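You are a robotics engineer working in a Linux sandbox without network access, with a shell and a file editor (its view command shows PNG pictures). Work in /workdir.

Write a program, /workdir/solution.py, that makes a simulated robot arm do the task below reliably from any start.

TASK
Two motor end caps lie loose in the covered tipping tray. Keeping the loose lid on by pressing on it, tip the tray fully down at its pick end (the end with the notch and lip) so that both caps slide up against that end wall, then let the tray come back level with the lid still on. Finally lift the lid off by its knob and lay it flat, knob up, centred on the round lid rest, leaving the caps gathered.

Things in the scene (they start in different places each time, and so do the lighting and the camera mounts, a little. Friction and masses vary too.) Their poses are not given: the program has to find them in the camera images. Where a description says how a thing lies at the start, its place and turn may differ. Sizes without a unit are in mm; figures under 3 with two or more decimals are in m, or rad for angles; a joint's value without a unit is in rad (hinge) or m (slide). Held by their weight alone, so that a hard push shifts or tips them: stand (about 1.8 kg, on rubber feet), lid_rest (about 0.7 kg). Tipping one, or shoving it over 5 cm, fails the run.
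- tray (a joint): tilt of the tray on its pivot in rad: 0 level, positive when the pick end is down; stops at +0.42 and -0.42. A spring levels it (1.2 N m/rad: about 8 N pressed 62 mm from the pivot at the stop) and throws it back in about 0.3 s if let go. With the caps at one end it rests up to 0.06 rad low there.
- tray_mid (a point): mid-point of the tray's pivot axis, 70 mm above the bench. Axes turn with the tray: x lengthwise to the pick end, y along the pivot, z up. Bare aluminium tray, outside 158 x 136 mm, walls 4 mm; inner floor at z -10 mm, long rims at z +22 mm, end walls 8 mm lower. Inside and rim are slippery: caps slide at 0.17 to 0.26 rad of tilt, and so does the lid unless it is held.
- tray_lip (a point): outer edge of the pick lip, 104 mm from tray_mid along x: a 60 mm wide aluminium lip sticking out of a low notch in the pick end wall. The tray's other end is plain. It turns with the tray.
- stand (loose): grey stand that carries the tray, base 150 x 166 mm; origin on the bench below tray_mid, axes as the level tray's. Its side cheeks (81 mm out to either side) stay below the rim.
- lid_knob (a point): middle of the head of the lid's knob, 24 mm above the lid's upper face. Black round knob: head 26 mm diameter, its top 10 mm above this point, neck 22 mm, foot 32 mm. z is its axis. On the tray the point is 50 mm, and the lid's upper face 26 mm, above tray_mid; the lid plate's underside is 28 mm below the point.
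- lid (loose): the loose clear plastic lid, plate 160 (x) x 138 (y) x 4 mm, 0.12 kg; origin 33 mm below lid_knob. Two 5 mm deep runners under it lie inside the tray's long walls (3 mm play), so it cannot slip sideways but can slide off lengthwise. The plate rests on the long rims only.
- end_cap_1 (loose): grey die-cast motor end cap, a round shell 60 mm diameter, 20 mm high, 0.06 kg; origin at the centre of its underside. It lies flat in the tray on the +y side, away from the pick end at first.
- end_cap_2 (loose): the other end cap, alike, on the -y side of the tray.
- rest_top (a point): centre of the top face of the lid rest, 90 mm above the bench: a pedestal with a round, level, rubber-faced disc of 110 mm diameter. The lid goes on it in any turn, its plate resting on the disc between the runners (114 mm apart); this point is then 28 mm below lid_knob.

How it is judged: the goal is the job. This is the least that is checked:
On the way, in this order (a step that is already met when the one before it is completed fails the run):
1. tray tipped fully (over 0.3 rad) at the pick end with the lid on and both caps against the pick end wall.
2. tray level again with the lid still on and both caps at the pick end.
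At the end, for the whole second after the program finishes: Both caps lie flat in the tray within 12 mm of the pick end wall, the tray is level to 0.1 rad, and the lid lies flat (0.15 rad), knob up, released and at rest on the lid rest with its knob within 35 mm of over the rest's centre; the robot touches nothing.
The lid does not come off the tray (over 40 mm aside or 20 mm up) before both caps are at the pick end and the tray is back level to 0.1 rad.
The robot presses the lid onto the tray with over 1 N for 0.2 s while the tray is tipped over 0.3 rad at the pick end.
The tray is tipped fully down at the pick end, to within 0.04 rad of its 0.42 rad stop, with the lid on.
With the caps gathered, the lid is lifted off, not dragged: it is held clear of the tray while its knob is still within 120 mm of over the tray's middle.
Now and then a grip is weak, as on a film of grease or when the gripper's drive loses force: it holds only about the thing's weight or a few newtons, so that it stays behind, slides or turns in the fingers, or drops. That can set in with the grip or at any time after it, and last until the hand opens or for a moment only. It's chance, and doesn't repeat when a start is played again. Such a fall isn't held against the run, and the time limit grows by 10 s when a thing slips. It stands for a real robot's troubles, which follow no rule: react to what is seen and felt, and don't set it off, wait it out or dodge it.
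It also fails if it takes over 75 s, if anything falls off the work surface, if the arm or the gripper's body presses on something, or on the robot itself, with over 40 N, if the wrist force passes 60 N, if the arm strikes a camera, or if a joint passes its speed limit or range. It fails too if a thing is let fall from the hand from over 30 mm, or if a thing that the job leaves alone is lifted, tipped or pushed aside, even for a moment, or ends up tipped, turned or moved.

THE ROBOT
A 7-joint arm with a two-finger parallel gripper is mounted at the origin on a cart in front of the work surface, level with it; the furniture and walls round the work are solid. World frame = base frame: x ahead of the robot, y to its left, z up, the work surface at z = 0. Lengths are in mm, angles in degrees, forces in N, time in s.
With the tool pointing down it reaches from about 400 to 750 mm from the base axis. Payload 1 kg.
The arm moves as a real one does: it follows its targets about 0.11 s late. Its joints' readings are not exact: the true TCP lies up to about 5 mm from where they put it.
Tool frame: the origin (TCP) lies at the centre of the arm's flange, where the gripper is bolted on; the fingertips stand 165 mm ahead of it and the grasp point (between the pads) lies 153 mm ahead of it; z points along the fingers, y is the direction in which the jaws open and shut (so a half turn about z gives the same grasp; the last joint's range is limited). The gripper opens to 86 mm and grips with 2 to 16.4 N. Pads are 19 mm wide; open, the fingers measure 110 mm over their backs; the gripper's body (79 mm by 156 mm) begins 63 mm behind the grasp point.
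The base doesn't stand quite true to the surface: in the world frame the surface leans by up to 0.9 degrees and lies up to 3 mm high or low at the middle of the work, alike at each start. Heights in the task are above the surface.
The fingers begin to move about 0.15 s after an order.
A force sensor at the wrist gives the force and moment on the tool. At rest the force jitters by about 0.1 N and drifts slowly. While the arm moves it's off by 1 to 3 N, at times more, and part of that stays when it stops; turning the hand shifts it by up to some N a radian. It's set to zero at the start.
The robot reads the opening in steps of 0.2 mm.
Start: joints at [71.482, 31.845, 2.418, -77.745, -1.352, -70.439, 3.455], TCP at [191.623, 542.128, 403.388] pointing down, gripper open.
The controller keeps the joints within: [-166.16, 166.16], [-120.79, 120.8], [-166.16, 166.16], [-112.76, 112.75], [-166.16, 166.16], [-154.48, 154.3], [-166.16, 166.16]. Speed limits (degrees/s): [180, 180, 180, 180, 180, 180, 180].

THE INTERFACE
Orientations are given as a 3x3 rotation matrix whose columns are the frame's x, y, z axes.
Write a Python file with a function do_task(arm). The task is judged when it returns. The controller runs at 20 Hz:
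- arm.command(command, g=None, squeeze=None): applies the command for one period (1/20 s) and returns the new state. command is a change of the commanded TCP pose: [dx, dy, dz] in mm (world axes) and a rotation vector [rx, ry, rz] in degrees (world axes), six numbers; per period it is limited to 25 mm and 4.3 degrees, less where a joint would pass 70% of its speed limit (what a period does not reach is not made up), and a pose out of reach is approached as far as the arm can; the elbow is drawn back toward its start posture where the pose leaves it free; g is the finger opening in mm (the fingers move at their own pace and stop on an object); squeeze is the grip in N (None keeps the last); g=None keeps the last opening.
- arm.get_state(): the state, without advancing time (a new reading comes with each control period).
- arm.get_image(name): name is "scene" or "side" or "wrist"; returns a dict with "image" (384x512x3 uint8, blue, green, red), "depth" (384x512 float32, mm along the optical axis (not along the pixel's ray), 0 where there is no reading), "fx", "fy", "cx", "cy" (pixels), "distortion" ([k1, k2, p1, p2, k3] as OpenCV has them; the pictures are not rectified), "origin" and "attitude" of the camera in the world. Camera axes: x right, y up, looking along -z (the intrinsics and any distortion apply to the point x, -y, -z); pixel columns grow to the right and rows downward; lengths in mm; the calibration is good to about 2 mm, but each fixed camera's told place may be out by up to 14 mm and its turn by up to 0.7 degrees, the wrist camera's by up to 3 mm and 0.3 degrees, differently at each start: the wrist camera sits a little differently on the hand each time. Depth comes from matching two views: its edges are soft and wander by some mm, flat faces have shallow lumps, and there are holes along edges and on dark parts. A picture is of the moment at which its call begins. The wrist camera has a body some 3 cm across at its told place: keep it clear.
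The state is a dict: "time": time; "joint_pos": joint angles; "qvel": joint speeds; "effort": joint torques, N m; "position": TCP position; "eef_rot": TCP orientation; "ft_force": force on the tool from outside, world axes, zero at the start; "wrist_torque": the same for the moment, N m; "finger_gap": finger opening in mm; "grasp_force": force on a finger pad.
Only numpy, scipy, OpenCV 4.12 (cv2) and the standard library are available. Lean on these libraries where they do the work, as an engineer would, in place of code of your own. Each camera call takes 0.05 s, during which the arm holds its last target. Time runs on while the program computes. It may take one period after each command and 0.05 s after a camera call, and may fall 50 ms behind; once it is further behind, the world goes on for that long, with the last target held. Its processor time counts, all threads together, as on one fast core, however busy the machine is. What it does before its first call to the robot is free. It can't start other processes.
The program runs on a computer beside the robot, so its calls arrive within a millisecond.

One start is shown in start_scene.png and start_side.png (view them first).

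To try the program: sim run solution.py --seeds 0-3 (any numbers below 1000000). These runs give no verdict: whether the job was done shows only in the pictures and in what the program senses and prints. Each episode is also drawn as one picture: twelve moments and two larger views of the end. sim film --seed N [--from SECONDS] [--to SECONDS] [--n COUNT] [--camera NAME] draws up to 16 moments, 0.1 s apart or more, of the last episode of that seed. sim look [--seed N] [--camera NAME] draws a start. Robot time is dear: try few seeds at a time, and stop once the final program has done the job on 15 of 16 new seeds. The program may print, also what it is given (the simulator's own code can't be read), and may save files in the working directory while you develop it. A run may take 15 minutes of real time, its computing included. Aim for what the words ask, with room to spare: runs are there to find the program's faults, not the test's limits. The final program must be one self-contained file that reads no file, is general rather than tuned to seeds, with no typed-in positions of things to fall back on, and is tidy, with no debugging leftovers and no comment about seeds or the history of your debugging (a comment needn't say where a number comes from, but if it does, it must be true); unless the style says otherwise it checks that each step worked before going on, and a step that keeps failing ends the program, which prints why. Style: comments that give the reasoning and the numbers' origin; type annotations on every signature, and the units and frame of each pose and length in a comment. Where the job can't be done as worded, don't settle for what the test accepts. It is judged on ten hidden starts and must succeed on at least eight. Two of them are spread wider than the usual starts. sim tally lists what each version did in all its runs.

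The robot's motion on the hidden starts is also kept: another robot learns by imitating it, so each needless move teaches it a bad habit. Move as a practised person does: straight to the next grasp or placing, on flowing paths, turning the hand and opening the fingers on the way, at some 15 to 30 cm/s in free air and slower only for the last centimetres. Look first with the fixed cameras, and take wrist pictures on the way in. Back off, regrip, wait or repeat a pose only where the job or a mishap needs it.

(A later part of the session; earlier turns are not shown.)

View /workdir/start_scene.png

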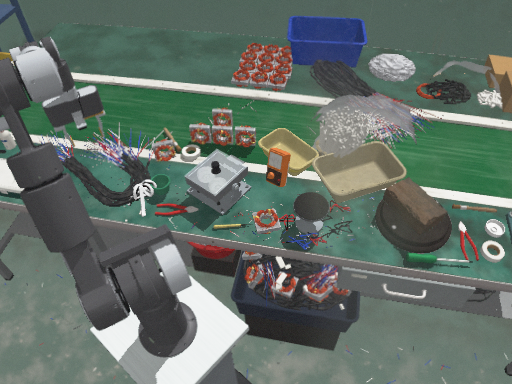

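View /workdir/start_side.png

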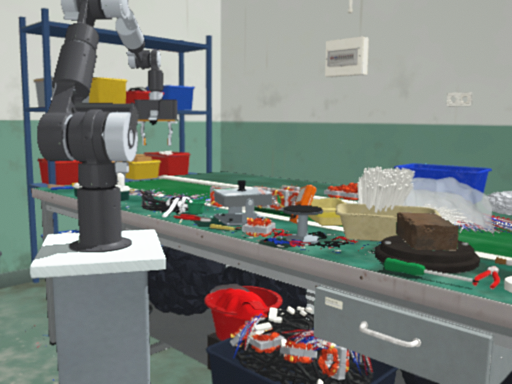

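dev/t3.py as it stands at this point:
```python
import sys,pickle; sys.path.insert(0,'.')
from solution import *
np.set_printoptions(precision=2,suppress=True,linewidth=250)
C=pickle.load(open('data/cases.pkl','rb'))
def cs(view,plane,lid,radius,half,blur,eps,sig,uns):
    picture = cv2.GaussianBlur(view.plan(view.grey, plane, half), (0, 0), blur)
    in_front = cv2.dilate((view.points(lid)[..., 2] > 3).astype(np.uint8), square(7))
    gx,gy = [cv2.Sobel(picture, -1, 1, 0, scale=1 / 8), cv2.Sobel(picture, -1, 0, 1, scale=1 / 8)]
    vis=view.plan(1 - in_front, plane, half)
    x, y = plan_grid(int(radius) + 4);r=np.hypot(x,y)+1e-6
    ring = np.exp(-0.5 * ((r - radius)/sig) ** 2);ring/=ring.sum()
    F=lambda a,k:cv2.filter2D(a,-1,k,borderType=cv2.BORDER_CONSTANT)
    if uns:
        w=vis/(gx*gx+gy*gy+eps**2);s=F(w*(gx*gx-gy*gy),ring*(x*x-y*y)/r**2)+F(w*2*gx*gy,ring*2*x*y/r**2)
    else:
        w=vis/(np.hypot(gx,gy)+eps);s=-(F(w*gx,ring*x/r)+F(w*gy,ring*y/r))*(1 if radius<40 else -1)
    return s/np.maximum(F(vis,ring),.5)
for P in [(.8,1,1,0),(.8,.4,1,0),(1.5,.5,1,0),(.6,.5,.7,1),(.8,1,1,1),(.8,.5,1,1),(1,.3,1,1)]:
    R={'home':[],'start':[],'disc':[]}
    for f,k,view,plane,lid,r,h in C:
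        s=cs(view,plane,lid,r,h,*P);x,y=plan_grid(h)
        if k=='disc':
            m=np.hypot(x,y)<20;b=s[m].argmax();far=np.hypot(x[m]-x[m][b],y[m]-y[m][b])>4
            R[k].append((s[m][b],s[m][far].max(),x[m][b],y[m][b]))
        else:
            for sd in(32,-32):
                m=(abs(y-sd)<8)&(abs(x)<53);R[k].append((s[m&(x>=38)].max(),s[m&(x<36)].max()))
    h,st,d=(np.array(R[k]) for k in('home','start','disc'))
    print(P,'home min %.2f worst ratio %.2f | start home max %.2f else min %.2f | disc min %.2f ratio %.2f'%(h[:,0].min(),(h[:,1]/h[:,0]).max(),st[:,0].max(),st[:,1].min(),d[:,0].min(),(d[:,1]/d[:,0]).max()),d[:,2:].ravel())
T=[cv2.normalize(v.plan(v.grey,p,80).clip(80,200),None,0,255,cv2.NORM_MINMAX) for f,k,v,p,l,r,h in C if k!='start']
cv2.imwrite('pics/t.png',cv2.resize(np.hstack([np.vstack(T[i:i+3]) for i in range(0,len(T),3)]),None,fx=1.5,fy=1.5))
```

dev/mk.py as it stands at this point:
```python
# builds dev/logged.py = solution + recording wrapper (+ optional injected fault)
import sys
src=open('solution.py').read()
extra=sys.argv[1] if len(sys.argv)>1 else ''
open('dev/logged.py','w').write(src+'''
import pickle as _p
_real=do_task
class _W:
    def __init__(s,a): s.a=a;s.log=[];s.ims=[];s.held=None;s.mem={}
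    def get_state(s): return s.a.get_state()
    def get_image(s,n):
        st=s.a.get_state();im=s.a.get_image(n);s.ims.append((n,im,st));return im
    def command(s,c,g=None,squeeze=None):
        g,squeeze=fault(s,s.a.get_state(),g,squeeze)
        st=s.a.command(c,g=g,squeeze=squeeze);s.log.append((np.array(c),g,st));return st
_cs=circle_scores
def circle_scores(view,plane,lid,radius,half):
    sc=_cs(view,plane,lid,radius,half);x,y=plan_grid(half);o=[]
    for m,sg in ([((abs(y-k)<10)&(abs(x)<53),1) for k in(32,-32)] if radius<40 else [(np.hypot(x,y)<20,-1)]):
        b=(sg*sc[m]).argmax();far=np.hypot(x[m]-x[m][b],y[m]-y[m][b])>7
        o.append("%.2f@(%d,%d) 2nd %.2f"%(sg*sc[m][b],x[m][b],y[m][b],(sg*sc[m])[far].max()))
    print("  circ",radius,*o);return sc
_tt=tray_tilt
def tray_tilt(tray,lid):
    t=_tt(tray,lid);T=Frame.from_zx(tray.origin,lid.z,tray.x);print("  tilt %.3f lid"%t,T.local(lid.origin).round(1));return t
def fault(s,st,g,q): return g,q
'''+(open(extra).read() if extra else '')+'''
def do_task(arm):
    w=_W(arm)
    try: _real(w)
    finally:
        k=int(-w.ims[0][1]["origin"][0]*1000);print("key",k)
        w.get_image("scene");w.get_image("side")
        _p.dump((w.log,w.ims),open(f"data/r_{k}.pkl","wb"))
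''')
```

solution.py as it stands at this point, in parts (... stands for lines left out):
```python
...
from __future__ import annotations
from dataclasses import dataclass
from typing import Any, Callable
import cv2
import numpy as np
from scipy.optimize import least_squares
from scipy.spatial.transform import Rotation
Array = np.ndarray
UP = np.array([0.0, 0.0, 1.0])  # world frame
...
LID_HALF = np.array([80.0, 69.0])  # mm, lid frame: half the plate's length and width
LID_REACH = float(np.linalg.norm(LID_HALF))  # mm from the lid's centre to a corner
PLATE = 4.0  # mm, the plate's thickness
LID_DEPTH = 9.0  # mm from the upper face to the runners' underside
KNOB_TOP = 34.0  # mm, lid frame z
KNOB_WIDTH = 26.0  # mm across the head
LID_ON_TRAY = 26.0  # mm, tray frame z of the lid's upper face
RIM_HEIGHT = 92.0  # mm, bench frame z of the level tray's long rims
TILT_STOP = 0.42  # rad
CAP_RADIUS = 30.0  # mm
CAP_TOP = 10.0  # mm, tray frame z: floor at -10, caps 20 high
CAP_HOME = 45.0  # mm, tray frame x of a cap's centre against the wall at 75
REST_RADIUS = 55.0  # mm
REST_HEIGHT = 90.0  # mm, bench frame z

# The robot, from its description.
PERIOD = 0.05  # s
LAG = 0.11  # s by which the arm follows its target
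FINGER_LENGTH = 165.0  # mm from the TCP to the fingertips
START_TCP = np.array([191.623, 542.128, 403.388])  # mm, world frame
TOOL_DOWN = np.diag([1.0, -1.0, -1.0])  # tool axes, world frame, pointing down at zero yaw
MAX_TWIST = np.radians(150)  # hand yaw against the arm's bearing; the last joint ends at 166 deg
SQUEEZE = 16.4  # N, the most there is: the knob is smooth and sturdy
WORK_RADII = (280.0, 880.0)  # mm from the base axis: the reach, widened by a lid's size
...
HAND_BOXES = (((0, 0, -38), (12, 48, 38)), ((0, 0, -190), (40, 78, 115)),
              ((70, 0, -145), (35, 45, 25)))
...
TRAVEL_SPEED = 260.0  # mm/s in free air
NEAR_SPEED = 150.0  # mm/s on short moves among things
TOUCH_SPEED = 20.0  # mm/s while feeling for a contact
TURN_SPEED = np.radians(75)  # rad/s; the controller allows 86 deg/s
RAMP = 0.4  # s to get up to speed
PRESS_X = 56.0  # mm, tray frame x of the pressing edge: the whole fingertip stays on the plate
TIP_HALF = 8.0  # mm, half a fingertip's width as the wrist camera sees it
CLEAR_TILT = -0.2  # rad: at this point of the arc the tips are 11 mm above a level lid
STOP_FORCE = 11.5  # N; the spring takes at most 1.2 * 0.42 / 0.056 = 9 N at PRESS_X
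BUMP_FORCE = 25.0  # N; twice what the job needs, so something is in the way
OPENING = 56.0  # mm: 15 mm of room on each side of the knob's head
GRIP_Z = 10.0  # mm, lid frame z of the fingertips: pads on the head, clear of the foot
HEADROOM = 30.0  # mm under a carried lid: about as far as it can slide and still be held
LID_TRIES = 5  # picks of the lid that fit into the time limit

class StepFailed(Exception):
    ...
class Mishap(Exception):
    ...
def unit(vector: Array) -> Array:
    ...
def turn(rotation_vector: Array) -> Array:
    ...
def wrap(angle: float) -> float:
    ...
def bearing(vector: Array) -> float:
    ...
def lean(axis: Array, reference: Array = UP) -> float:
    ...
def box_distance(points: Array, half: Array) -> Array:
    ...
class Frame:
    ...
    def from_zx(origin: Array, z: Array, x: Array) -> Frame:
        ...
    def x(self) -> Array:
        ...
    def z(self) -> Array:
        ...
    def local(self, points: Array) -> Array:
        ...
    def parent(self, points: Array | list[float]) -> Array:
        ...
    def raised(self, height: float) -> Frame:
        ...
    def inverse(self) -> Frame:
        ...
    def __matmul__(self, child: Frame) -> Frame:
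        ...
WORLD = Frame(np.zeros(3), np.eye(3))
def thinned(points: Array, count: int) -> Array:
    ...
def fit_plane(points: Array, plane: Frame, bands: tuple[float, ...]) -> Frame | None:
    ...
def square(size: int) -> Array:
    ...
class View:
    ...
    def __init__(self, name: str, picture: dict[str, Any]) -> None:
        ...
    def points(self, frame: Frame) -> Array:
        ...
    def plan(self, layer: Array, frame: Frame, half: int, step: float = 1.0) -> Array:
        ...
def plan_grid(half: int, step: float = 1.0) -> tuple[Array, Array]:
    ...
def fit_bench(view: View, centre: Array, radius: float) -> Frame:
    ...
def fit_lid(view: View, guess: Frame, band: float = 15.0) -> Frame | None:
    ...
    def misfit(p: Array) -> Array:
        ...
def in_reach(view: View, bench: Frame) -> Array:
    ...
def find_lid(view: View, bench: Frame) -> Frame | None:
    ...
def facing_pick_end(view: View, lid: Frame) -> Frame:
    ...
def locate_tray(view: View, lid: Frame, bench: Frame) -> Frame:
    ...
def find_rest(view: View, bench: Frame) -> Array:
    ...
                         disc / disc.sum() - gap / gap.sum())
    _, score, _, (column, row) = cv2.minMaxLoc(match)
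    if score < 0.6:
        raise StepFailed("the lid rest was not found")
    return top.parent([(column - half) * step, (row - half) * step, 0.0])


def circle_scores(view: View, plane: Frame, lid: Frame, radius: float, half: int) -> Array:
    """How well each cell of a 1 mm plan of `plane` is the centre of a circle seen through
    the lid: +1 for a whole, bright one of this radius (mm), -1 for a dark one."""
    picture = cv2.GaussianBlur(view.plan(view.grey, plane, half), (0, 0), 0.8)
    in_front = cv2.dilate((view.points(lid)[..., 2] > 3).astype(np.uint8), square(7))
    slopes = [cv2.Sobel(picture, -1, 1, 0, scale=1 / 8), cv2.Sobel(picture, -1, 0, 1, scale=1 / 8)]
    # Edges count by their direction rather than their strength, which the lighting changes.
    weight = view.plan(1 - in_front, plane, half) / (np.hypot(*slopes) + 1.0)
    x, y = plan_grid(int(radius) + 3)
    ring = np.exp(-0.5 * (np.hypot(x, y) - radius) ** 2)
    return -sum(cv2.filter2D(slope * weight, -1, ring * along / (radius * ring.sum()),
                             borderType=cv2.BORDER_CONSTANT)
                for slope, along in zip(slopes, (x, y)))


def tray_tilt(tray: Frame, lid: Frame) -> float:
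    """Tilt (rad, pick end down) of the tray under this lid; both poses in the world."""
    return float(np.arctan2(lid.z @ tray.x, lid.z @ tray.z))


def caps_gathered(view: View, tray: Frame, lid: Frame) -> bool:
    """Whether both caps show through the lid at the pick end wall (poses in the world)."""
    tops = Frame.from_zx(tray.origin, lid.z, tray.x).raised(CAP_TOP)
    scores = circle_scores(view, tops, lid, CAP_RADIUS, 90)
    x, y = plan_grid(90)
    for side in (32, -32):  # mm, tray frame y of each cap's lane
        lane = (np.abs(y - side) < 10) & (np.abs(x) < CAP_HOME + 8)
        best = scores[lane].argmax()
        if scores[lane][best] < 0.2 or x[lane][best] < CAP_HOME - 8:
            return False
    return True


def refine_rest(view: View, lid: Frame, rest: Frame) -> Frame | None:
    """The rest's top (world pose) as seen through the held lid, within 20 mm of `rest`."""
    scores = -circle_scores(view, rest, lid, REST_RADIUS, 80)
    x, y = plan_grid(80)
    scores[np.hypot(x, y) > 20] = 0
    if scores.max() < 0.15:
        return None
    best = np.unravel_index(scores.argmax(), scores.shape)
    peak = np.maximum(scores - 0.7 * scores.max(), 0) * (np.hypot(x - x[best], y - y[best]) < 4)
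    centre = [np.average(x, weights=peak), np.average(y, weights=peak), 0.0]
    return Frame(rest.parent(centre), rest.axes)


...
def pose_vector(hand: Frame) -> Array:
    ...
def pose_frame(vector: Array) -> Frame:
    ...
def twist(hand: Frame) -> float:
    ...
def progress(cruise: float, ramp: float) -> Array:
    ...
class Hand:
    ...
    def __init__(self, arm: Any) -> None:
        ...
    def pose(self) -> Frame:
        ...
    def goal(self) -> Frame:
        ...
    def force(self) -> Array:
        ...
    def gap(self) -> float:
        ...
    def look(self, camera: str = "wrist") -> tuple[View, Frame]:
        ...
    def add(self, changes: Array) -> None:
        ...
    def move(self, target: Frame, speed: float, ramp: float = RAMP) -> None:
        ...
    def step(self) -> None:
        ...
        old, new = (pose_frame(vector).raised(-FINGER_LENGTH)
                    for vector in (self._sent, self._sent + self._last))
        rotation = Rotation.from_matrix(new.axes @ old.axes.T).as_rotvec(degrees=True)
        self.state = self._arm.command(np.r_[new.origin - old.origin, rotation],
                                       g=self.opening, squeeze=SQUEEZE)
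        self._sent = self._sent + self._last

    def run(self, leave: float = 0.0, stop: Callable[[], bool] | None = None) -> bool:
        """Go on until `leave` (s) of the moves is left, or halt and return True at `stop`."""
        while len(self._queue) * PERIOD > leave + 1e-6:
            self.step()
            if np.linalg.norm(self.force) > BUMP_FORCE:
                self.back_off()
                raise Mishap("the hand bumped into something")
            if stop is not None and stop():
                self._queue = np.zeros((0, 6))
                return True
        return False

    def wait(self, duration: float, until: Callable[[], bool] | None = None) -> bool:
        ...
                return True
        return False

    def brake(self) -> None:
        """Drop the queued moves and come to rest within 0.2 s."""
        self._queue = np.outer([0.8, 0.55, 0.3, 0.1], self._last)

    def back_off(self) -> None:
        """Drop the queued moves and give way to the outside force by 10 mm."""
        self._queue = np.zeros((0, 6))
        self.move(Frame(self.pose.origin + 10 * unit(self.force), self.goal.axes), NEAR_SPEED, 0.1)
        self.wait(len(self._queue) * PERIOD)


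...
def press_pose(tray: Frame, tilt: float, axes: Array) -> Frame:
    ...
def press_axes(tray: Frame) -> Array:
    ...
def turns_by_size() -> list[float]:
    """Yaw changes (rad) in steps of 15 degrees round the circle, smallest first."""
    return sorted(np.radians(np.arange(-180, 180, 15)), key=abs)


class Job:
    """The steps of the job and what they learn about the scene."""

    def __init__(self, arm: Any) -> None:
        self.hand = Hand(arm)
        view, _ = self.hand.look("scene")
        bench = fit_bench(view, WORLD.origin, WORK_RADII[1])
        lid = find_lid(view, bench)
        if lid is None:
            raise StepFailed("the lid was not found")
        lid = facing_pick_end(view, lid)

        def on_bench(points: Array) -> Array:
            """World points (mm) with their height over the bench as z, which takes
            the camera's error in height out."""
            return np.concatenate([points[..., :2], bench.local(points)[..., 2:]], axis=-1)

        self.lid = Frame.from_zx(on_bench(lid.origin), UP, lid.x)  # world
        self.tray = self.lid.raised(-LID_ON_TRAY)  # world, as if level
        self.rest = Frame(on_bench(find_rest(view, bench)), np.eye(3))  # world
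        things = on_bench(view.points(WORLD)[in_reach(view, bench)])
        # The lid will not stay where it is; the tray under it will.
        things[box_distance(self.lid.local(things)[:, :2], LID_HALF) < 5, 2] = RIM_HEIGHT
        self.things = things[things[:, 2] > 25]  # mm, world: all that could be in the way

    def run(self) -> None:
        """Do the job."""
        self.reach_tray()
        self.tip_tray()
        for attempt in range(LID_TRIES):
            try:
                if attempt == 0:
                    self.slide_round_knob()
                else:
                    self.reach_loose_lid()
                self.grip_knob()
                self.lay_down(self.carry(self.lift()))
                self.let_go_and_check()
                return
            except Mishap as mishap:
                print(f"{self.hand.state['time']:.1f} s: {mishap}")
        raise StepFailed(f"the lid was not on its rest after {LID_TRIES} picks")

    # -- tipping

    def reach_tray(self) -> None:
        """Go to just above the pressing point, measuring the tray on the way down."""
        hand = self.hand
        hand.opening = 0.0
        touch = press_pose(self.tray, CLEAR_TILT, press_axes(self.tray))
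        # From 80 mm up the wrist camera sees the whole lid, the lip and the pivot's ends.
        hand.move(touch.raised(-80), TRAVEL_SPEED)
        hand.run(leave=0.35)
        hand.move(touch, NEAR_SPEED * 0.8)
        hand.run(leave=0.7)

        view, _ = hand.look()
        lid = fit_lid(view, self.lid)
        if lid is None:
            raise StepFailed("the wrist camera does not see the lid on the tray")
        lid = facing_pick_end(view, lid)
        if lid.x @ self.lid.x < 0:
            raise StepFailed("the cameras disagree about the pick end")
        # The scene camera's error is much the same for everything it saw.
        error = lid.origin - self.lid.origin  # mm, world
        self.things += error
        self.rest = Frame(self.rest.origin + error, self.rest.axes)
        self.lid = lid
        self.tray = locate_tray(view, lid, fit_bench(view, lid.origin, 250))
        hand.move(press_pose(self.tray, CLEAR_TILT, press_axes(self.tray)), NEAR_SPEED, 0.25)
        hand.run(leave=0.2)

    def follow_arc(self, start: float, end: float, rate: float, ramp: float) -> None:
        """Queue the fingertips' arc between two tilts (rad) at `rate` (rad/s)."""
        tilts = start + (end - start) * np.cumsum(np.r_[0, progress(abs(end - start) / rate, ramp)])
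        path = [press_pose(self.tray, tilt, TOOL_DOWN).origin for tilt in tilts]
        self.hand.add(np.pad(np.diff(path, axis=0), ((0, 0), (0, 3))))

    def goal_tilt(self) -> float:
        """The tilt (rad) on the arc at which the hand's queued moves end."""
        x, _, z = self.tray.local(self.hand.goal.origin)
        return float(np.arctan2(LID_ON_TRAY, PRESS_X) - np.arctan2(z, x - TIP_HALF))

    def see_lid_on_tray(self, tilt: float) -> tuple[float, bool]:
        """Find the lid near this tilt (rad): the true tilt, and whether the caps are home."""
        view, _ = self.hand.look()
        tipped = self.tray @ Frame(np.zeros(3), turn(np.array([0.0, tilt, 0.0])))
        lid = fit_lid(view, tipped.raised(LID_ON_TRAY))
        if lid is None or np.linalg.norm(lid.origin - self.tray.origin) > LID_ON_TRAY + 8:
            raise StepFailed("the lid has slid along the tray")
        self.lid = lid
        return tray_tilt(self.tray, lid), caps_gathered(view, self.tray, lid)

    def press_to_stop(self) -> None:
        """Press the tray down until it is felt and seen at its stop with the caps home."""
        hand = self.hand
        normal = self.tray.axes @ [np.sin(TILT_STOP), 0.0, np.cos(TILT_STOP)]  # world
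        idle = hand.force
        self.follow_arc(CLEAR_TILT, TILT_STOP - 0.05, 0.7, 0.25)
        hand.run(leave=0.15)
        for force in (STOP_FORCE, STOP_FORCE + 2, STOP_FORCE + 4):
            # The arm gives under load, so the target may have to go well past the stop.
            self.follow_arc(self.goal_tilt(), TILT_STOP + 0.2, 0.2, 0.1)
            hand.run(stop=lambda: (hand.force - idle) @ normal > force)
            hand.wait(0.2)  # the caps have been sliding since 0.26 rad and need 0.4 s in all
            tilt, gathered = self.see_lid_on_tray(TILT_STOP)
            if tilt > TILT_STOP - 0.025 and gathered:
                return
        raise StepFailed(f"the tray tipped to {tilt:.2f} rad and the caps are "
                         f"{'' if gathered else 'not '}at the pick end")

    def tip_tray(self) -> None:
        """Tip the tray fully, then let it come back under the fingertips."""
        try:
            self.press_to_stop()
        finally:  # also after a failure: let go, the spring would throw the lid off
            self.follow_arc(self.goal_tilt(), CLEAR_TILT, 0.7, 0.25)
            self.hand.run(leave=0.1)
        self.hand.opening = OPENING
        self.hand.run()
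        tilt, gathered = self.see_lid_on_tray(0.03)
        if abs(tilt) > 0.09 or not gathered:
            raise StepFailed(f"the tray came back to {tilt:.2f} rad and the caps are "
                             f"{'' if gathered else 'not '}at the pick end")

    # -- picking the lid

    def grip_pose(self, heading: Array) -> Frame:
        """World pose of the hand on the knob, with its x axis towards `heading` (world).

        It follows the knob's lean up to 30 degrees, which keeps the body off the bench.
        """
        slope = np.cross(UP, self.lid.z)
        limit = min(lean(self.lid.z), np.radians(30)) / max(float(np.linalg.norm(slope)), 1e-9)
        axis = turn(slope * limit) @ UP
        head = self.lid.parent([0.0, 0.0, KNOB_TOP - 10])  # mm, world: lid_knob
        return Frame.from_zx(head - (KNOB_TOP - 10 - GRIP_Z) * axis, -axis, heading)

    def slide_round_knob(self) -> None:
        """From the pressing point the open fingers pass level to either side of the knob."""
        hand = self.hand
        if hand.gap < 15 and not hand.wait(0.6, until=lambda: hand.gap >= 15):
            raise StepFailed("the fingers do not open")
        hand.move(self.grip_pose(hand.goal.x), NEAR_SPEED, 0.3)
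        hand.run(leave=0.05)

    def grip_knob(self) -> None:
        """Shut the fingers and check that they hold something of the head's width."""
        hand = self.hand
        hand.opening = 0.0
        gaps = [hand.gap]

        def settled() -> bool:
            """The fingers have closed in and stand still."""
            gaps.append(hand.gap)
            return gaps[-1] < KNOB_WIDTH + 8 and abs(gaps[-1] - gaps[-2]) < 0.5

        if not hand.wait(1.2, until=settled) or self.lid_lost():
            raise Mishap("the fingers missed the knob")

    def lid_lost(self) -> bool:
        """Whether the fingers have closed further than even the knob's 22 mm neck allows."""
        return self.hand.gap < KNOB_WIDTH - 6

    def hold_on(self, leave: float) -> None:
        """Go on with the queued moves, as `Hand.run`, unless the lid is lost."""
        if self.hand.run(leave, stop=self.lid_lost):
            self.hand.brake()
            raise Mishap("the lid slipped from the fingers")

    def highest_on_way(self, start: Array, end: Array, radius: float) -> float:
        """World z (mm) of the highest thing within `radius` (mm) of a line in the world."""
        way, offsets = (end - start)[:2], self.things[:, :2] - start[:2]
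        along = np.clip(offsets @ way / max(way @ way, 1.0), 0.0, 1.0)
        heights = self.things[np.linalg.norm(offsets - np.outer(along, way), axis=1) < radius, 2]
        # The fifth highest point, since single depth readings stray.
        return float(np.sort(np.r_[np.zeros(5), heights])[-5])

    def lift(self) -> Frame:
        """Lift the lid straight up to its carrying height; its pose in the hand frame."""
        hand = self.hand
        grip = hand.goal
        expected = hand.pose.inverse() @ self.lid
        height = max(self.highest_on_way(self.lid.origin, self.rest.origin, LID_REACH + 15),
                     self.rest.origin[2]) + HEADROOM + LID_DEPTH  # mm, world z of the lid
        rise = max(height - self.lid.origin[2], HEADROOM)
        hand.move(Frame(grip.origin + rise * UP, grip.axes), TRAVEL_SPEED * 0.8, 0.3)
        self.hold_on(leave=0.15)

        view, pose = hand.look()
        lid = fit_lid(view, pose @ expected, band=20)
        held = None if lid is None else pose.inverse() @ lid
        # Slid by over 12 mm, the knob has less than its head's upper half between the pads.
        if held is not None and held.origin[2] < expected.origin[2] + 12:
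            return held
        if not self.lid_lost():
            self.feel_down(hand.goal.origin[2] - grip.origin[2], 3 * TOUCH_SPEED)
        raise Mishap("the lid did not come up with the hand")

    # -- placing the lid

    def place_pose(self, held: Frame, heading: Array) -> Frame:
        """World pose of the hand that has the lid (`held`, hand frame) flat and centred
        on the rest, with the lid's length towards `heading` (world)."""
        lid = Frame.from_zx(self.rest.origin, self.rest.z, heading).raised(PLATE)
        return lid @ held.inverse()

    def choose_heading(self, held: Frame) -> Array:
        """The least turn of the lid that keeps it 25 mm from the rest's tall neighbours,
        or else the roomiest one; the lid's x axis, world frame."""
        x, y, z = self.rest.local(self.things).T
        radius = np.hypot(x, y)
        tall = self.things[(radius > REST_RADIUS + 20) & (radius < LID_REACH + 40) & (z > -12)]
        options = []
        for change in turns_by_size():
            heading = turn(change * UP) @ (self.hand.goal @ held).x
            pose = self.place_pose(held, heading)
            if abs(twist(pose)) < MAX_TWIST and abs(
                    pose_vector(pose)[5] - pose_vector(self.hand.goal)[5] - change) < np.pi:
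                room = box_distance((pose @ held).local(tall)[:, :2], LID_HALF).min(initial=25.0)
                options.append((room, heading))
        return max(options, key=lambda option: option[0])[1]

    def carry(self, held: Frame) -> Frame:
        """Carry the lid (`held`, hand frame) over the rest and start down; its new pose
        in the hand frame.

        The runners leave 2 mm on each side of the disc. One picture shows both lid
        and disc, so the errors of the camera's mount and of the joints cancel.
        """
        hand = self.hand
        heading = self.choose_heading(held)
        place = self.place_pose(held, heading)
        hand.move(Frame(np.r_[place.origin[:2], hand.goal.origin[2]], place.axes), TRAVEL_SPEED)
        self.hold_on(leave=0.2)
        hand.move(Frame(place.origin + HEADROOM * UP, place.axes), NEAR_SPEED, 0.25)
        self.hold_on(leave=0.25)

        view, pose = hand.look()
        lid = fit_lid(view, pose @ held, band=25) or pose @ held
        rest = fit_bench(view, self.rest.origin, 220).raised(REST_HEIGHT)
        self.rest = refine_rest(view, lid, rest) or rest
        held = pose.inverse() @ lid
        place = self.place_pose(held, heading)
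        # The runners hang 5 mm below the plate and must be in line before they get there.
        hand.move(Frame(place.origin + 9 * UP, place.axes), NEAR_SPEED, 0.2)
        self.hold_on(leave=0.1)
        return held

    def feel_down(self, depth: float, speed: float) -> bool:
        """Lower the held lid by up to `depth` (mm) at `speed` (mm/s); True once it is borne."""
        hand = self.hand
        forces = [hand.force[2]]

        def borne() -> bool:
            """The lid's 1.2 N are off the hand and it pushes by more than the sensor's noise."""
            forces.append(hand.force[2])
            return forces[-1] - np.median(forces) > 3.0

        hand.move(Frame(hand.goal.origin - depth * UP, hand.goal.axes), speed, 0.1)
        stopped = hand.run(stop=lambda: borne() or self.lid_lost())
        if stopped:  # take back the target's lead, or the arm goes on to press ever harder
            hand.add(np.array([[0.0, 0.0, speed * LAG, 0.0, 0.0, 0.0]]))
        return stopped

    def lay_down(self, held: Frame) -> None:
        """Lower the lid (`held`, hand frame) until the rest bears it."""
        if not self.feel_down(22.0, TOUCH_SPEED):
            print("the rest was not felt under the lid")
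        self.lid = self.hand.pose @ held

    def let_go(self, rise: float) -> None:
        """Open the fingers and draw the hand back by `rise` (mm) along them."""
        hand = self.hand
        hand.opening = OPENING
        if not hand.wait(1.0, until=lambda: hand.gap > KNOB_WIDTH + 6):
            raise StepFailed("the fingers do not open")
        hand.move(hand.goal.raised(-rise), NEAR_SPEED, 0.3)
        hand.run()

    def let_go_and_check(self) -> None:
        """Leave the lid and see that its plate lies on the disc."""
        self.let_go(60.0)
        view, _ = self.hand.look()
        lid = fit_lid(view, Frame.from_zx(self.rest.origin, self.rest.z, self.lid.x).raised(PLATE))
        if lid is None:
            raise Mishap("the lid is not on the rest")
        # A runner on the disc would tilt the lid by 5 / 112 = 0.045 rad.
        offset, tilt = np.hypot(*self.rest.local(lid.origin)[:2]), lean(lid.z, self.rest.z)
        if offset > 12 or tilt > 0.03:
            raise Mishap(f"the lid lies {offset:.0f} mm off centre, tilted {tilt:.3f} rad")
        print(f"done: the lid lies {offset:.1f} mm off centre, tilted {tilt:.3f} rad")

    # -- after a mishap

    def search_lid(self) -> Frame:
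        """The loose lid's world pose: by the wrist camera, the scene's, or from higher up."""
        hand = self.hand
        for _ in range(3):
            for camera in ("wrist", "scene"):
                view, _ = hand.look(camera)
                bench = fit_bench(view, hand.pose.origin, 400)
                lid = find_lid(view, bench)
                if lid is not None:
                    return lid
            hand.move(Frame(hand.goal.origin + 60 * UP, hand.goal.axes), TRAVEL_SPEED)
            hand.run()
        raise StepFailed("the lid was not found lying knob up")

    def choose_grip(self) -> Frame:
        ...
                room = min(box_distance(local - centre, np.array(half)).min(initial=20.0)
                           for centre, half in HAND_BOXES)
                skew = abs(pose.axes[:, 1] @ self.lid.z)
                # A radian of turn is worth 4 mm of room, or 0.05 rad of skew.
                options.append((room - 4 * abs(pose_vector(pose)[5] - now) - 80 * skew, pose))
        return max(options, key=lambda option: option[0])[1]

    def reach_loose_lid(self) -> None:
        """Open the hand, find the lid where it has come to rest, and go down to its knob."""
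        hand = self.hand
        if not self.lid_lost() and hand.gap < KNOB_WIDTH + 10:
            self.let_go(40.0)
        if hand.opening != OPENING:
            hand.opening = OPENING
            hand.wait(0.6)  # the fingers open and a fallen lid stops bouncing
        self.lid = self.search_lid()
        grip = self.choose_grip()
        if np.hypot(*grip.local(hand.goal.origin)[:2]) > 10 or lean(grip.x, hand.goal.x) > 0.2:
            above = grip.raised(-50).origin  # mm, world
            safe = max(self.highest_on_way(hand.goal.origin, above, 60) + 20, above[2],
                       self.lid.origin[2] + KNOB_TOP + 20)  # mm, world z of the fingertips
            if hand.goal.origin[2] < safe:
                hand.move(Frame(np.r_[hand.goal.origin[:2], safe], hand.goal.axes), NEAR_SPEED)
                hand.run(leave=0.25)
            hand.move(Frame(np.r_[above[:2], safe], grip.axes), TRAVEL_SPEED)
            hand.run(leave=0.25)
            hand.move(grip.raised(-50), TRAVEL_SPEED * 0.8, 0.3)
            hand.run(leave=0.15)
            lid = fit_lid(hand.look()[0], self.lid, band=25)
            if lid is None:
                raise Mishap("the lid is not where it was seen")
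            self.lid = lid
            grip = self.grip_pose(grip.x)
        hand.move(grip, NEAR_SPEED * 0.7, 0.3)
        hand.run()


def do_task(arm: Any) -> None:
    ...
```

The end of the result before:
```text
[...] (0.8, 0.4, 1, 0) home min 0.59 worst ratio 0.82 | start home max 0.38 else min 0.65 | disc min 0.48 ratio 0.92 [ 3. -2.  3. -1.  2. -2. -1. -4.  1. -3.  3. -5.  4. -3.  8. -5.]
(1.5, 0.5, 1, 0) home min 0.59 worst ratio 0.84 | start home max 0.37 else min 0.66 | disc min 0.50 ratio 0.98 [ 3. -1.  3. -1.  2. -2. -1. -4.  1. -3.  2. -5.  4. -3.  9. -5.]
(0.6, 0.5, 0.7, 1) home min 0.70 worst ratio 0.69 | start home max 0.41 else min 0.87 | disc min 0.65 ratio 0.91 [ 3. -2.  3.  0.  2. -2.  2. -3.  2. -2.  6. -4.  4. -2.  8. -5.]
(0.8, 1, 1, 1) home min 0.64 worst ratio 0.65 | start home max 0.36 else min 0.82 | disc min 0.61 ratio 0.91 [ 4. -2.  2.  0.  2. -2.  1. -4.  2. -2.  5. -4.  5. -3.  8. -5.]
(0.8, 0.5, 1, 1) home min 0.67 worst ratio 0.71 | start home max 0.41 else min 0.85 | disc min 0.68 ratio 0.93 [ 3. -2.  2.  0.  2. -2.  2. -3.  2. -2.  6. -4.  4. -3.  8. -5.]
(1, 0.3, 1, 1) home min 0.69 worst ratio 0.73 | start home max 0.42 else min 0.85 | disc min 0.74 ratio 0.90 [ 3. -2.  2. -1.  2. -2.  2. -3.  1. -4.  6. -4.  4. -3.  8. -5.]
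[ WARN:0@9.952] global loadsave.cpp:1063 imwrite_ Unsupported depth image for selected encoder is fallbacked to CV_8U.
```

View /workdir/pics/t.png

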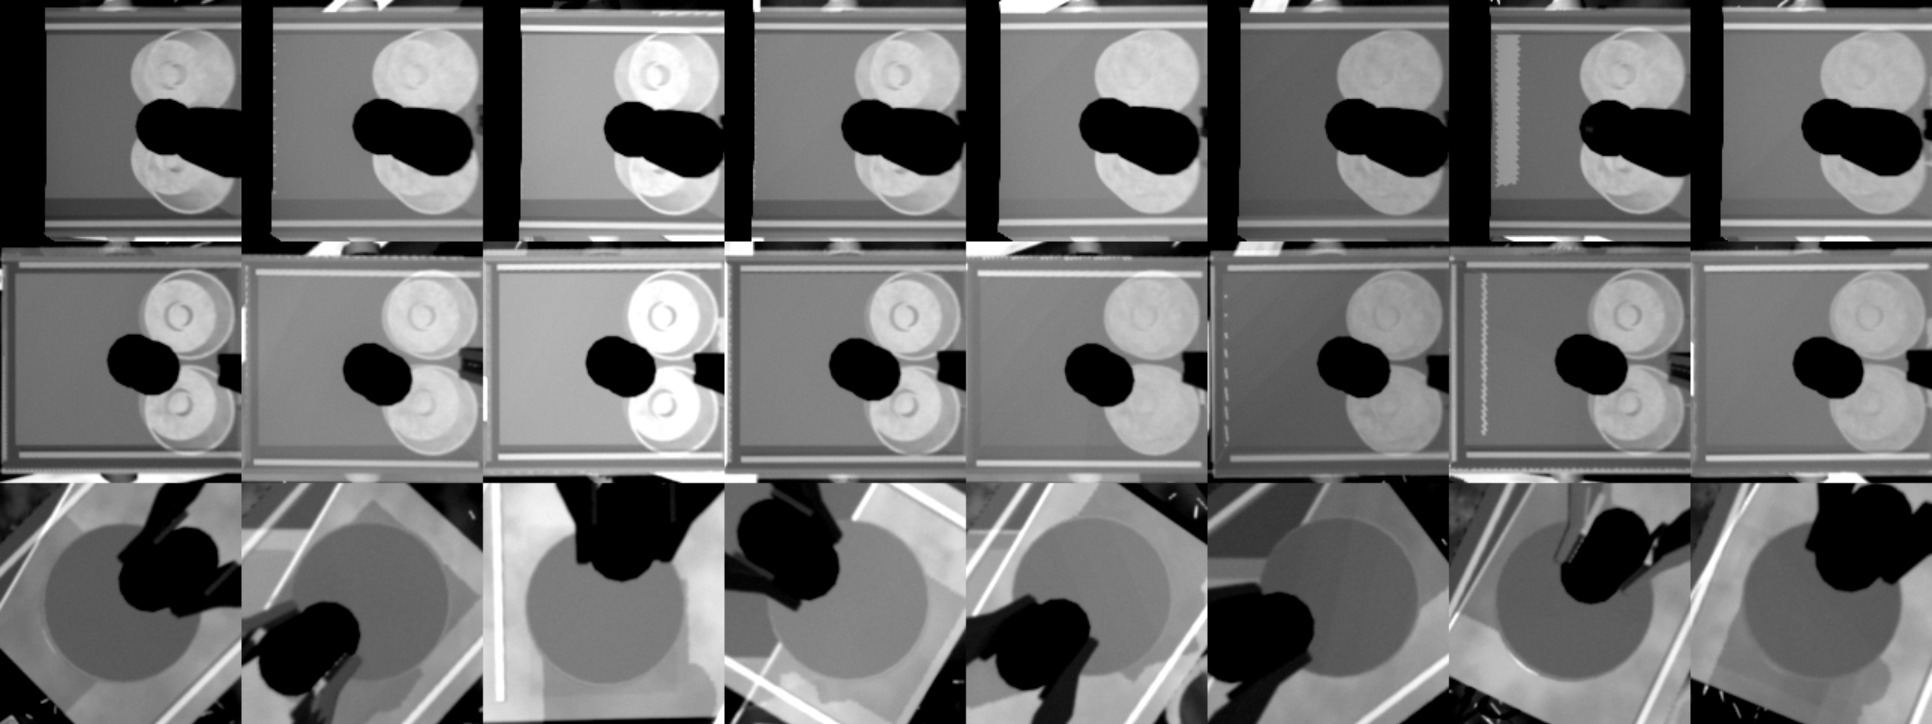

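```bash
cd /workdir; python3 - <<'E'
s=open('dev/t3.py').read()
s=s.replace("w=vis/(gx*gx+gy*gy+eps**2)","w=vis/(cv2.dilate(gx*gx+gy*gy,square(uns))+eps**2)")
s=s.replace("[(.8,1,1,0),(.8,.4,1,0),(1.5,.5,1,0),(.6,.5,.7,1),(.8,1,1,1),(.8,.5,1,1),(1,.3,1,1)]","[(.8,1,1,1),(.8,.7,1,3),(.8,.5,1,5),(.8,.5,.7,3),(.8,1,.7,3)]")
open('dev/t3.py','w').write(s)
E
python3 dev/t3.py 2>/dev/null
```

```text
(0.8, 1, 1, 1) home min 0.64 worst ratio 0.65 | start home max 0.36 else min 0.82 | disc min 0.61 ratio 0.91 [ 4. -2.  2.  0.  2. -2.  1. -4.  2. -2.  5. -4.  5. -3.  8. -5.]
(0.8, 0.7, 1, 3) home min 0.39 worst ratio 0.69 | start home max 0.25 else min 0.50 | disc min 0.37 ratio 0.99 [ 2. -3.  3.  0.  2. -2.  1. -5.  2. -2.  6. -6.  6. -2.  8. -5.]
(0.8, 0.5, 1, 5) home min 0.36 worst ratio 0.69 | start home max 0.23 else min 0.46 | disc min 0.35 ratio 0.99 [ 4. -2.  3. -3.  2. -2.  1. -5.  2. -2.  5. -3.  6. -2.  9. -5.]
(0.8, 0.5, 0.7, 3) home min 0.45 worst ratio 0.67 | start home max 0.27 else min 0.54 | disc min 0.40 ratio 0.99 [ 2. -3.  3.  1.  2. -2.  2. -5.  2. -2.  5. -2.  6. -2.  9. -5.]
(0.8, 1, 0.7, 3) home min 0.44 worst ratio 0.65 | start home max 0.26 else min 0.54 | disc min 0.38 ratio 1.00 [ 4. -2.  3.  1.  2. -2.  2. -5.  2. -2.  5. -2.  6. -2.  8. -6.]
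```

```bash
cd /workdir; cat >> dev/t3.py <<'E'
for f,k,view,plane,lid,r,h in C:
    if k=='disc':
        o=[]
        for rr in (51,52,53,54,55,56):
            s=cs(view,plane,lid,rr,h,.8,.7,1,3);x,y=plan_grid(h);m=np.hypot(x,y)<20;b=s[m].argmax();o.append("%d:%.2f(%d,%d)"%(rr,s[m][b],x[m][b],y[m][b]))
        print(*o,plane.origin, lid.origin[2].round())
E
python3 dev/t3.py 2>/dev/null | tail -8
```

```text
51:0.46(0,0) 52:0.61(1,0) 53:0.64(2,-1) 54:0.51(3,-1) 55:0.37(2,-3) 56:0.33(2,-4) [ 516.86 -109.13   93.22] 137.0
51:0.45(7,-2) 52:0.58(5,-2) 53:0.63(5,-2) 54:0.56(4,-2) 55:0.47(3,0) 56:0.43(1,-3) [ 545.05 -136.69   90.85] 151.0
51:0.46(0,2) 52:0.61(1,1) 53:0.65(1,0) 54:0.57(2,-1) 55:0.50(2,-2) 56:0.46(1,-3) [562.69 -18.28  90.12] 157.0
51:0.41(4,-1) 52:0.53(3,-2) 53:0.61(2,-3) 54:0.54(2,-3) 55:0.39(1,-5) 56:0.32(-1,-1) [ 516.79 -134.88   87.33] 148.0
51:0.43(5,-5) 52:0.58(3,-5) 53:0.61(3,-5) 54:0.49(2,-4) 55:0.40(2,-2) 56:0.35(-1,-6) [ 573.84 -165.66   91.9 ] 135.0
51:0.42(9,-3) 52:0.51(8,-4) 53:0.58(7,-4) 54:0.55(6,-4) 55:0.41(6,-6) 56:0.37(4,-6) [ 542.14 -155.69   90.09] 160.0
51:0.48(2,1) 52:0.60(3,-1) 53:0.64(3,-2) 54:0.52(3,-2) 55:0.40(6,-2) 56:0.36(1,-5) [ 555.63 -169.4    90.93] 134.0
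51:0.45(5,-2) 52:0.59(7,-2) 53:0.66(8,-3) 54:0.55(8,-4) 55:0.42(8,-5) 56:0.33(8,-7) [ 547.59 -126.95   92.91] 160.0
```

```bash
cd /workdir; python3 - <<'E'
s=open('solution.py').read()
def rep(a,b):
    global s
    assert s.count(a)==1,(s.count(a),a)
    s=s.replace(a,b)
def block(a,b,new):
    global s
    i=s.index(a);j=s.index(b,i);s=s[:i]+new+s[j:]
block("def circle_scores","def tray_tilt",'''def circle_scores(view: View, plane: Frame, lid: Frame, radius: float, half: int) -> Array:
    """How well each cell of a 1 mm plan of `plane` is the centre of a circle of this radius
    (mm) seen through the lid (poses in the world): about 0.6 for a clear one."""
    picture = cv2.GaussianBlur(view.plan(view.grey, plane, half), (0, 0), 0.8)
    in_front = cv2.dilate((view.points(lid)[..., 2] > 3).astype(np.uint8), square(7))
    visible = view.plan(1 - in_front, plane, half)  # not behind the knob or the fingers
    dx, dy = cv2.Sobel(picture, -1, 1, 0, scale=1 / 8), cv2.Sobel(picture, -1, 0, 1, scale=1 / 8)
    # Only an edge's direction counts: its strength and its bright side change with the light.
    weight = visible / (cv2.dilate(dx * dx + dy * dy, square(3)) + 0.5)
    x, y = plan_grid(int(radius) + 4)
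    ring = np.exp(-0.5 * (np.hypot(x, y) - radius) ** 2)
    ring /= ring.sum()
    twice = 2 * np.arctan2(y, x)

    def round_ring(layer: Array, factor: Array | float) -> Array:
        """Mean of layer times factor along the ring about each cell."""
        return cv2.filter2D(layer, -1, ring * factor, borderType=cv2.BORDER_CONSTANT)

    radial = (round_ring(weight * (dx * dx - dy * dy), np.cos(twice))
              + round_ring(weight * 2 * dx * dy, np.sin(twice)))
    return radial / np.maximum(round_ring(visible, 1.0), 0.5)


''')
rep("lane = (np.abs(y - side) < 10)","lane = (np.abs(y - side) < 8)")
rep("scores = -circle_scores(view, rest, lid, REST_RADIUS, 80)","scores = circle_scores(view, rest, lid, RUBBER_RADIUS, 80)")
rep("if scores.max() < 0.15:","if scores.max() < 0.3:")
rep("REST_HEIGHT = 90.0  # mm, bench frame z\n","REST_HEIGHT = 90.0  # mm, bench frame z\nRUBBER_RADIUS = 53.0  # mm: the disc's dark face, as measured in wrist pictures\n")
rep("STOP_FORCE = 11.5","STOP_FORCE = 10.0")
rep('''    def run(self, leave: float = 0.0, stop: Callable[[], bool] | None = None) -> bool:
        """Go on until `leave` (s) of the moves is left, or halt and return True at `stop`."""
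        while len(self._queue) * PERIOD > leave + 1e-6:
            self.step()
''','''    def run(self, leave: float = 0.0, stop: Callable[[], bool] | None = None,
            steer: Callable[[], Array] | None = None) -> bool:
        """Go on until `leave` (s) of the moves is left, or halt and return True at `stop`.

        `steer` gives a shift (mm, world) to add in each period.
        """
        while len(self._queue) * PERIOD > leave + 1e-6:
            if steer is not None:
                self._queue[0, :3] += steer()
            self.step()
''')
rep('''    def back_off(self)''','''    def ease(self, speed: float) -> None:
        """On a contact made at `speed` (mm/s) downwards, take back the target's lead over
        the arm, which would otherwise go on to press ever harder."""
        self.add(np.array([np.r_[speed * (LAG + PERIOD) * UP, 0.0, 0.0, 0.0]]))

    def resync(self) -> None:
        """At rest, adopt the measured pose if the controller has cut some command short."""
        if np.linalg.norm(self.pose.origin - self.goal.origin) > 4:
            self._sent = pose_vector(self.pose)

    def back_off(self)''')
rep('''    def goal_tilt(self)''','''    def steer_to_arc(self) -> Array:
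        """A shift (mm, world) of the target that brings the fingertips back to their arc.

        Under load the arm gives sideways by some mm, and the lid would slide with it.
        A seventh of the error in each period is gentle enough for the arm's lag.
        """
        x, y, z = self.tray.local(self.hand.pose.origin)
        outward = np.hypot(x - TIP_HALF, z) - np.hypot(PRESS_X, LID_ON_TRAY)
        return self.tray.axes @ [-outward / 7, -y / 7, 0.0]

    def goal_tilt(self)''')
block("        idle = hand.force","            tilt, gathered = self.see_lid_on_tray(TILT_STOP)",'''        idle, slow = hand.force, 0.2  # N, world; rad/s
        self.follow_arc(CLEAR_TILT, TILT_STOP - 0.03, 0.7, 0.25)
        hand.run(leave=0.15, steer=self.steer_to_arc)
        for force in (STOP_FORCE, STOP_FORCE + 2.5, STOP_FORCE + 5):
            # The arm gives under load, so the target may have to go well past the stop.
            self.follow_arc(self.goal_tilt(), TILT_STOP + 0.2, slow, 0.1)
            hand.run(stop=lambda: (hand.force - idle) @ normal > force, steer=self.steer_to_arc)
            hand.ease(slow * PRESS_X / 2)  # half of it, to stay on the stop
            hand.wait(0.15)  # the caps began to slide by 0.26 rad, over half a second ago
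''')
rep('''            self.hand.run(leave=0.1)
        self.hand.opening''','''            self.hand.run(leave=0.1, steer=self.steer_to_arc)
        self.hand.opening''')
rep("abs(tilt) > 0.09","abs(tilt) > 0.1")
rep("see_lid_on_tray(0.03)","see_lid_on_tray(0.05)")
rep('''        if stopped:  # take back the target's lead, or the arm goes on to press ever harder
            hand.add(np.array([[0.0, 0.0, speed * LAG, 0.0, 0.0, 0.0]]))
''','''        if stopped:
            hand.ease(speed)
''')
rep('''        if held is not None and held.origin[2] < expected.origin[2] + 12:
            return held
        if not self.lid_lost():
            self.feel_down(hand.goal.origin[2] - grip.origin[2], 3 * TOUCH_SPEED)
        raise Mishap("the lid did not come up with the hand")
''','''        if held is None or held.origin[2] > expected.origin[2] + 12:
            raise Mishap("the lid did not come up with the hand")
        return held
''')
rep("TRAVEL_SPEED * 0.8, 0.3)\n        self.hold_on(leave=0.15)","TRAVEL_SPEED * 0.8, 0.35)\n        self.hold_on(leave=0.2)")
rep('''        lid = facing_pick_end(view, lid)

        def on_bench''','''        lid = facing_pick_end(view, lid)
        self.scene_lid = lid.origin  # mm, world as the scene camera has it
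        self.scene_error = np.zeros(3)  # mm, world: to add to that camera's points

        def on_bench''')
rep('''        error = lid.origin - self.lid.origin  # mm, world
''','''        self.scene_error = lid.origin - self.scene_lid
        error = lid.origin - self.lid.origin  # mm, world: with the height already put right
''')
rep('''                if lid is not None:
                    return lid
            hand.move(''','''                if lid is not None:
                    return Frame(lid.origin + (camera == "scene") * self.scene_error, lid.axes)
            hand.move(''')
block("    def reach_loose_lid","        grip = self.choose_grip()",'''    def free_hand(self) -> None:
        """Open the hand, first setting down whatever is still in it."""
        hand = self.hand
        if hand.opening == OPENING:
            return
        if not self.lid_lost() and hand.gap < KNOB_WIDTH + 8:
            self.feel_down(hand.goal.origin[2] - GRIP_Z, 2.5 * TOUCH_SPEED)
            self.let_go(40.0)
        else:
            hand.opening = OPENING
            hand.wait(0.6)  # the fingers open and a fallen lid stops bouncing
            hand.resync()

    def reach_loose_lid(self) -> None:
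        """Go down to the knob of the lid where it has come to lie."""
        hand = self.hand
''')
block("        for attempt in range(LID_TRIES)","    # -- tipping",'''        for attempt in range(LID_TRIES):
            try:
                if attempt == 0:
                    self.slide_round_knob()
                else:
                    self.free_hand()
                    self.lid = self.search_lid()
                    if self.lid_placed():
                        return
                    self.reach_loose_lid()
                self.grip_knob()
                self.lay_down(self.carry(self.lift()))
                if self.lid_placed():
                    return
                raise Mishap("the lid does not lie flat and centred on the rest")
            except Mishap as mishap:
                print(f"{self.hand.state['time']:.1f} s: {mishap}")
        raise StepFailed(f"the lid was not on its rest after {LID_TRIES} picks")

''')
block("    def lay_down","    # -- after a mishap",'''    def let_go(self, rise: float) -> None:
        """Open the fingers and draw the hand back by `rise` (mm) along them."""
        hand = self.hand
        hand.opening = OPENING
        if not hand.wait(1.0, until=lambda: hand.gap > KNOB_WIDTH + 6):
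            raise StepFailed("the fingers do not open")
        hand.move(hand.goal.raised(-rise), NEAR_SPEED, 0.3)
        hand.run()

    def lay_down(self, held: Frame) -> None:
        """Lower the lid (`held`, hand frame) until the rest bears it, leave it, and see
        how it lies."""
        if not self.feel_down(22.0, TOUCH_SPEED):
            raise Mishap("the rest was not felt under the lid")
        heading = (self.hand.pose @ held).x
        self.let_go(60.0)
        expected = Frame.from_zx(self.rest.origin, self.rest.z, heading).raised(PLATE)
        lid = fit_lid(self.hand.look()[0], expected)
        if lid is None:
            raise Mishap("the lid is not on the rest")
        self.lid = lid

    def lid_placed(self) -> bool:
        """Whether the lid, as last seen, has its plate on the disc and is centred."""
        x, y, z = self.rest.local(self.lid.origin)
        offset, tilt = np.hypot(x, y), lean(self.lid.z, self.rest.z)
        # A runner on the disc would tilt the lid by 5 / 112 = 0.045 rad.
        placed = offset < 12 and abs(z - PLATE) < 10 and tilt < 0.03
        if placed:
            print(f"done: the lid lies {offset:.1f} mm off centre, tilted {tilt:.3f} rad")
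        return placed

''')
open('solution.py','w').write(s)
m=open('dev/mk.py').read()
m=m.replace("(np.hypot(x,y)<20,-1)","(np.hypot(x,y)<20,1)").replace("abs(y-k)<10","abs(y-k)<8")
open('dev/mk.py','w').write(m)
E
rm data/r_*; python3 dev/mk.py; sim run dev/logged.py --seeds 6-11 | grep -v drawn
```

```text
seed 6: ran (13.6 s, 0.2 s of it while the program computed)
  peaks (forces smoothed over 0.04 s; joint_speed as a share of its limit): {'wrist_N': 12.35, 'joint_speed': 0.36}
  printed:
      tilt 0.418 lid [10.2  0.4 26. ]
      circ 30.0 0.32@(46,32) 2nd 0.24 0.53@(46,-32) 2nd 0.26
      tilt 0.061 lid [-1.6 -2.9 25.9]
      circ 30.0 0.49@(46,32) 2nd 0.29 0.59@(46,-32) 2nd 0.33
      circ 53.0 0.66@(2,-1) 2nd 0.23
    done: the lid lies 0.8 mm off centre, tilted 0.002 rad
    key 124673
seed 7: ran (13.35 s, 0.2 s of it while the program computed)
  peaks (forces smoothed over 0.04 s; joint_speed as a share of its limit): {'wrist_N': 11.6, 'joint_speed': 0.24}
  printed:
      tilt 0.425 lid [ 3.  1. 26.]
      circ 30.0 0.44@(46,32) 2nd 0.23 0.43@(46,-31) 2nd 0.29
      tilt 0.070 lid [-3.7 -0.7 25.8]
      circ 30.0 0.50@(46,32) 2nd 0.27 0.44@(46,-31) 2nd 0.27
      circ 53.0 0.65@(8,-3) 2nd 0.21
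    done: the lid lies 0.6 mm off centre, tilted 0.009 rad
    key 160522
seed 8: ran (13.52 s, 0.07 s of it while the program computed)
  peaks (forces smoothed over 0.04 s; joint_speed as a share of its limit): {'wrist_N': 17.54, 'joint_speed': 0.29}
  printed:
      tilt 0.418 lid [ 5.2 -0.7 25.8]
      circ 30.0 0.37@(46,31) 2nd 0.21 0.50@(45,-33) 2nd 0.25
      tilt 0.063 lid [-2.5  2.5 26. ]
      circ 30.0 0.60@(46,31) 2nd 0.31 0.51@(45,-32) 2nd 0.30
      circ 53.0 0.63@(3,5) 2nd 0.27
    done: the lid lies 0.6 mm off centre, tilted 0.002 rad
    key 154600
seed 9: ran (13.12 s, 0.07 s of it while the program computed)
  peaks (forces smoothed over 0.04 s; joint_speed as a share of its limit): {'wrist_N': 17.88, 'joint_speed': 0.3}
  printed:
      tilt 0.415 lid [ 4.6 -1.1 26.2]
      circ 30.0 0.51@(46,33) 2nd 0.21 0.60@(46,-32) 2nd 0.28
      tilt 0.060 lid [-4.1  2.2 26.2]
      circ 30.0 0.61@(46,32) 2nd 0.33 0.56@(46,-32) 2nd 0.30
      circ 53.0 0.65@(4,-1) 2nd 0.20
    done: the lid lies 0.9 mm off centre, tilted 0.006 rad
    key 152783
seed 10: ran (12.47 s, 0.17 s of it while the program computed)
  peaks (forces smoothed over 0.04 s; joint_speed as a share of its limit): {'wrist_N': 13.91, 'joint_speed': 0.16}
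  printed:
      tilt 0.425 lid [ 5.   0.9 26.4]
      circ 30.0 0.40@(47,33) 2nd 0.26 0.47@(47,-31) 2nd 0.25
      tilt 0.070 lid [-3.8 -0.3 26.1]
      circ 30.0 0.54@(47,32) 2nd 0.30 0.49@(46,-31) 2nd 0.35
      circ 53.0 0.65@(2,-1) 2nd 0.31
    done: the lid lies 0.7 mm off centre, tilted 0.004 rad
    key 157697
seed 11: ran (13.3 s, 0.15 s of it while the program computed)
  peaks (forces smoothed over 0.04 s; joint_speed as a share of its limit): {'wrist_N': 16.67, 'joint_speed': 0.18}
  printed:
      tilt 0.422 lid [ 1.9 -2.4 25.5]
      circ 30.0 0.45@(46,31) 2nd 0.25 0.57@(45,-32) 2nd 0.27
      tilt 0.059 lid [-6.  -0.4 25.5]
      circ 30.0 0.56@(45,31) 2nd 0.32 0.58@(45,-32) 2nd 0.31
      circ 53.0 0.60@(3,-2) 2nd 0.22
    done: the lid lies 0.7 mm off centre, tilted 0.009 rad
    key 158486
6 run
```

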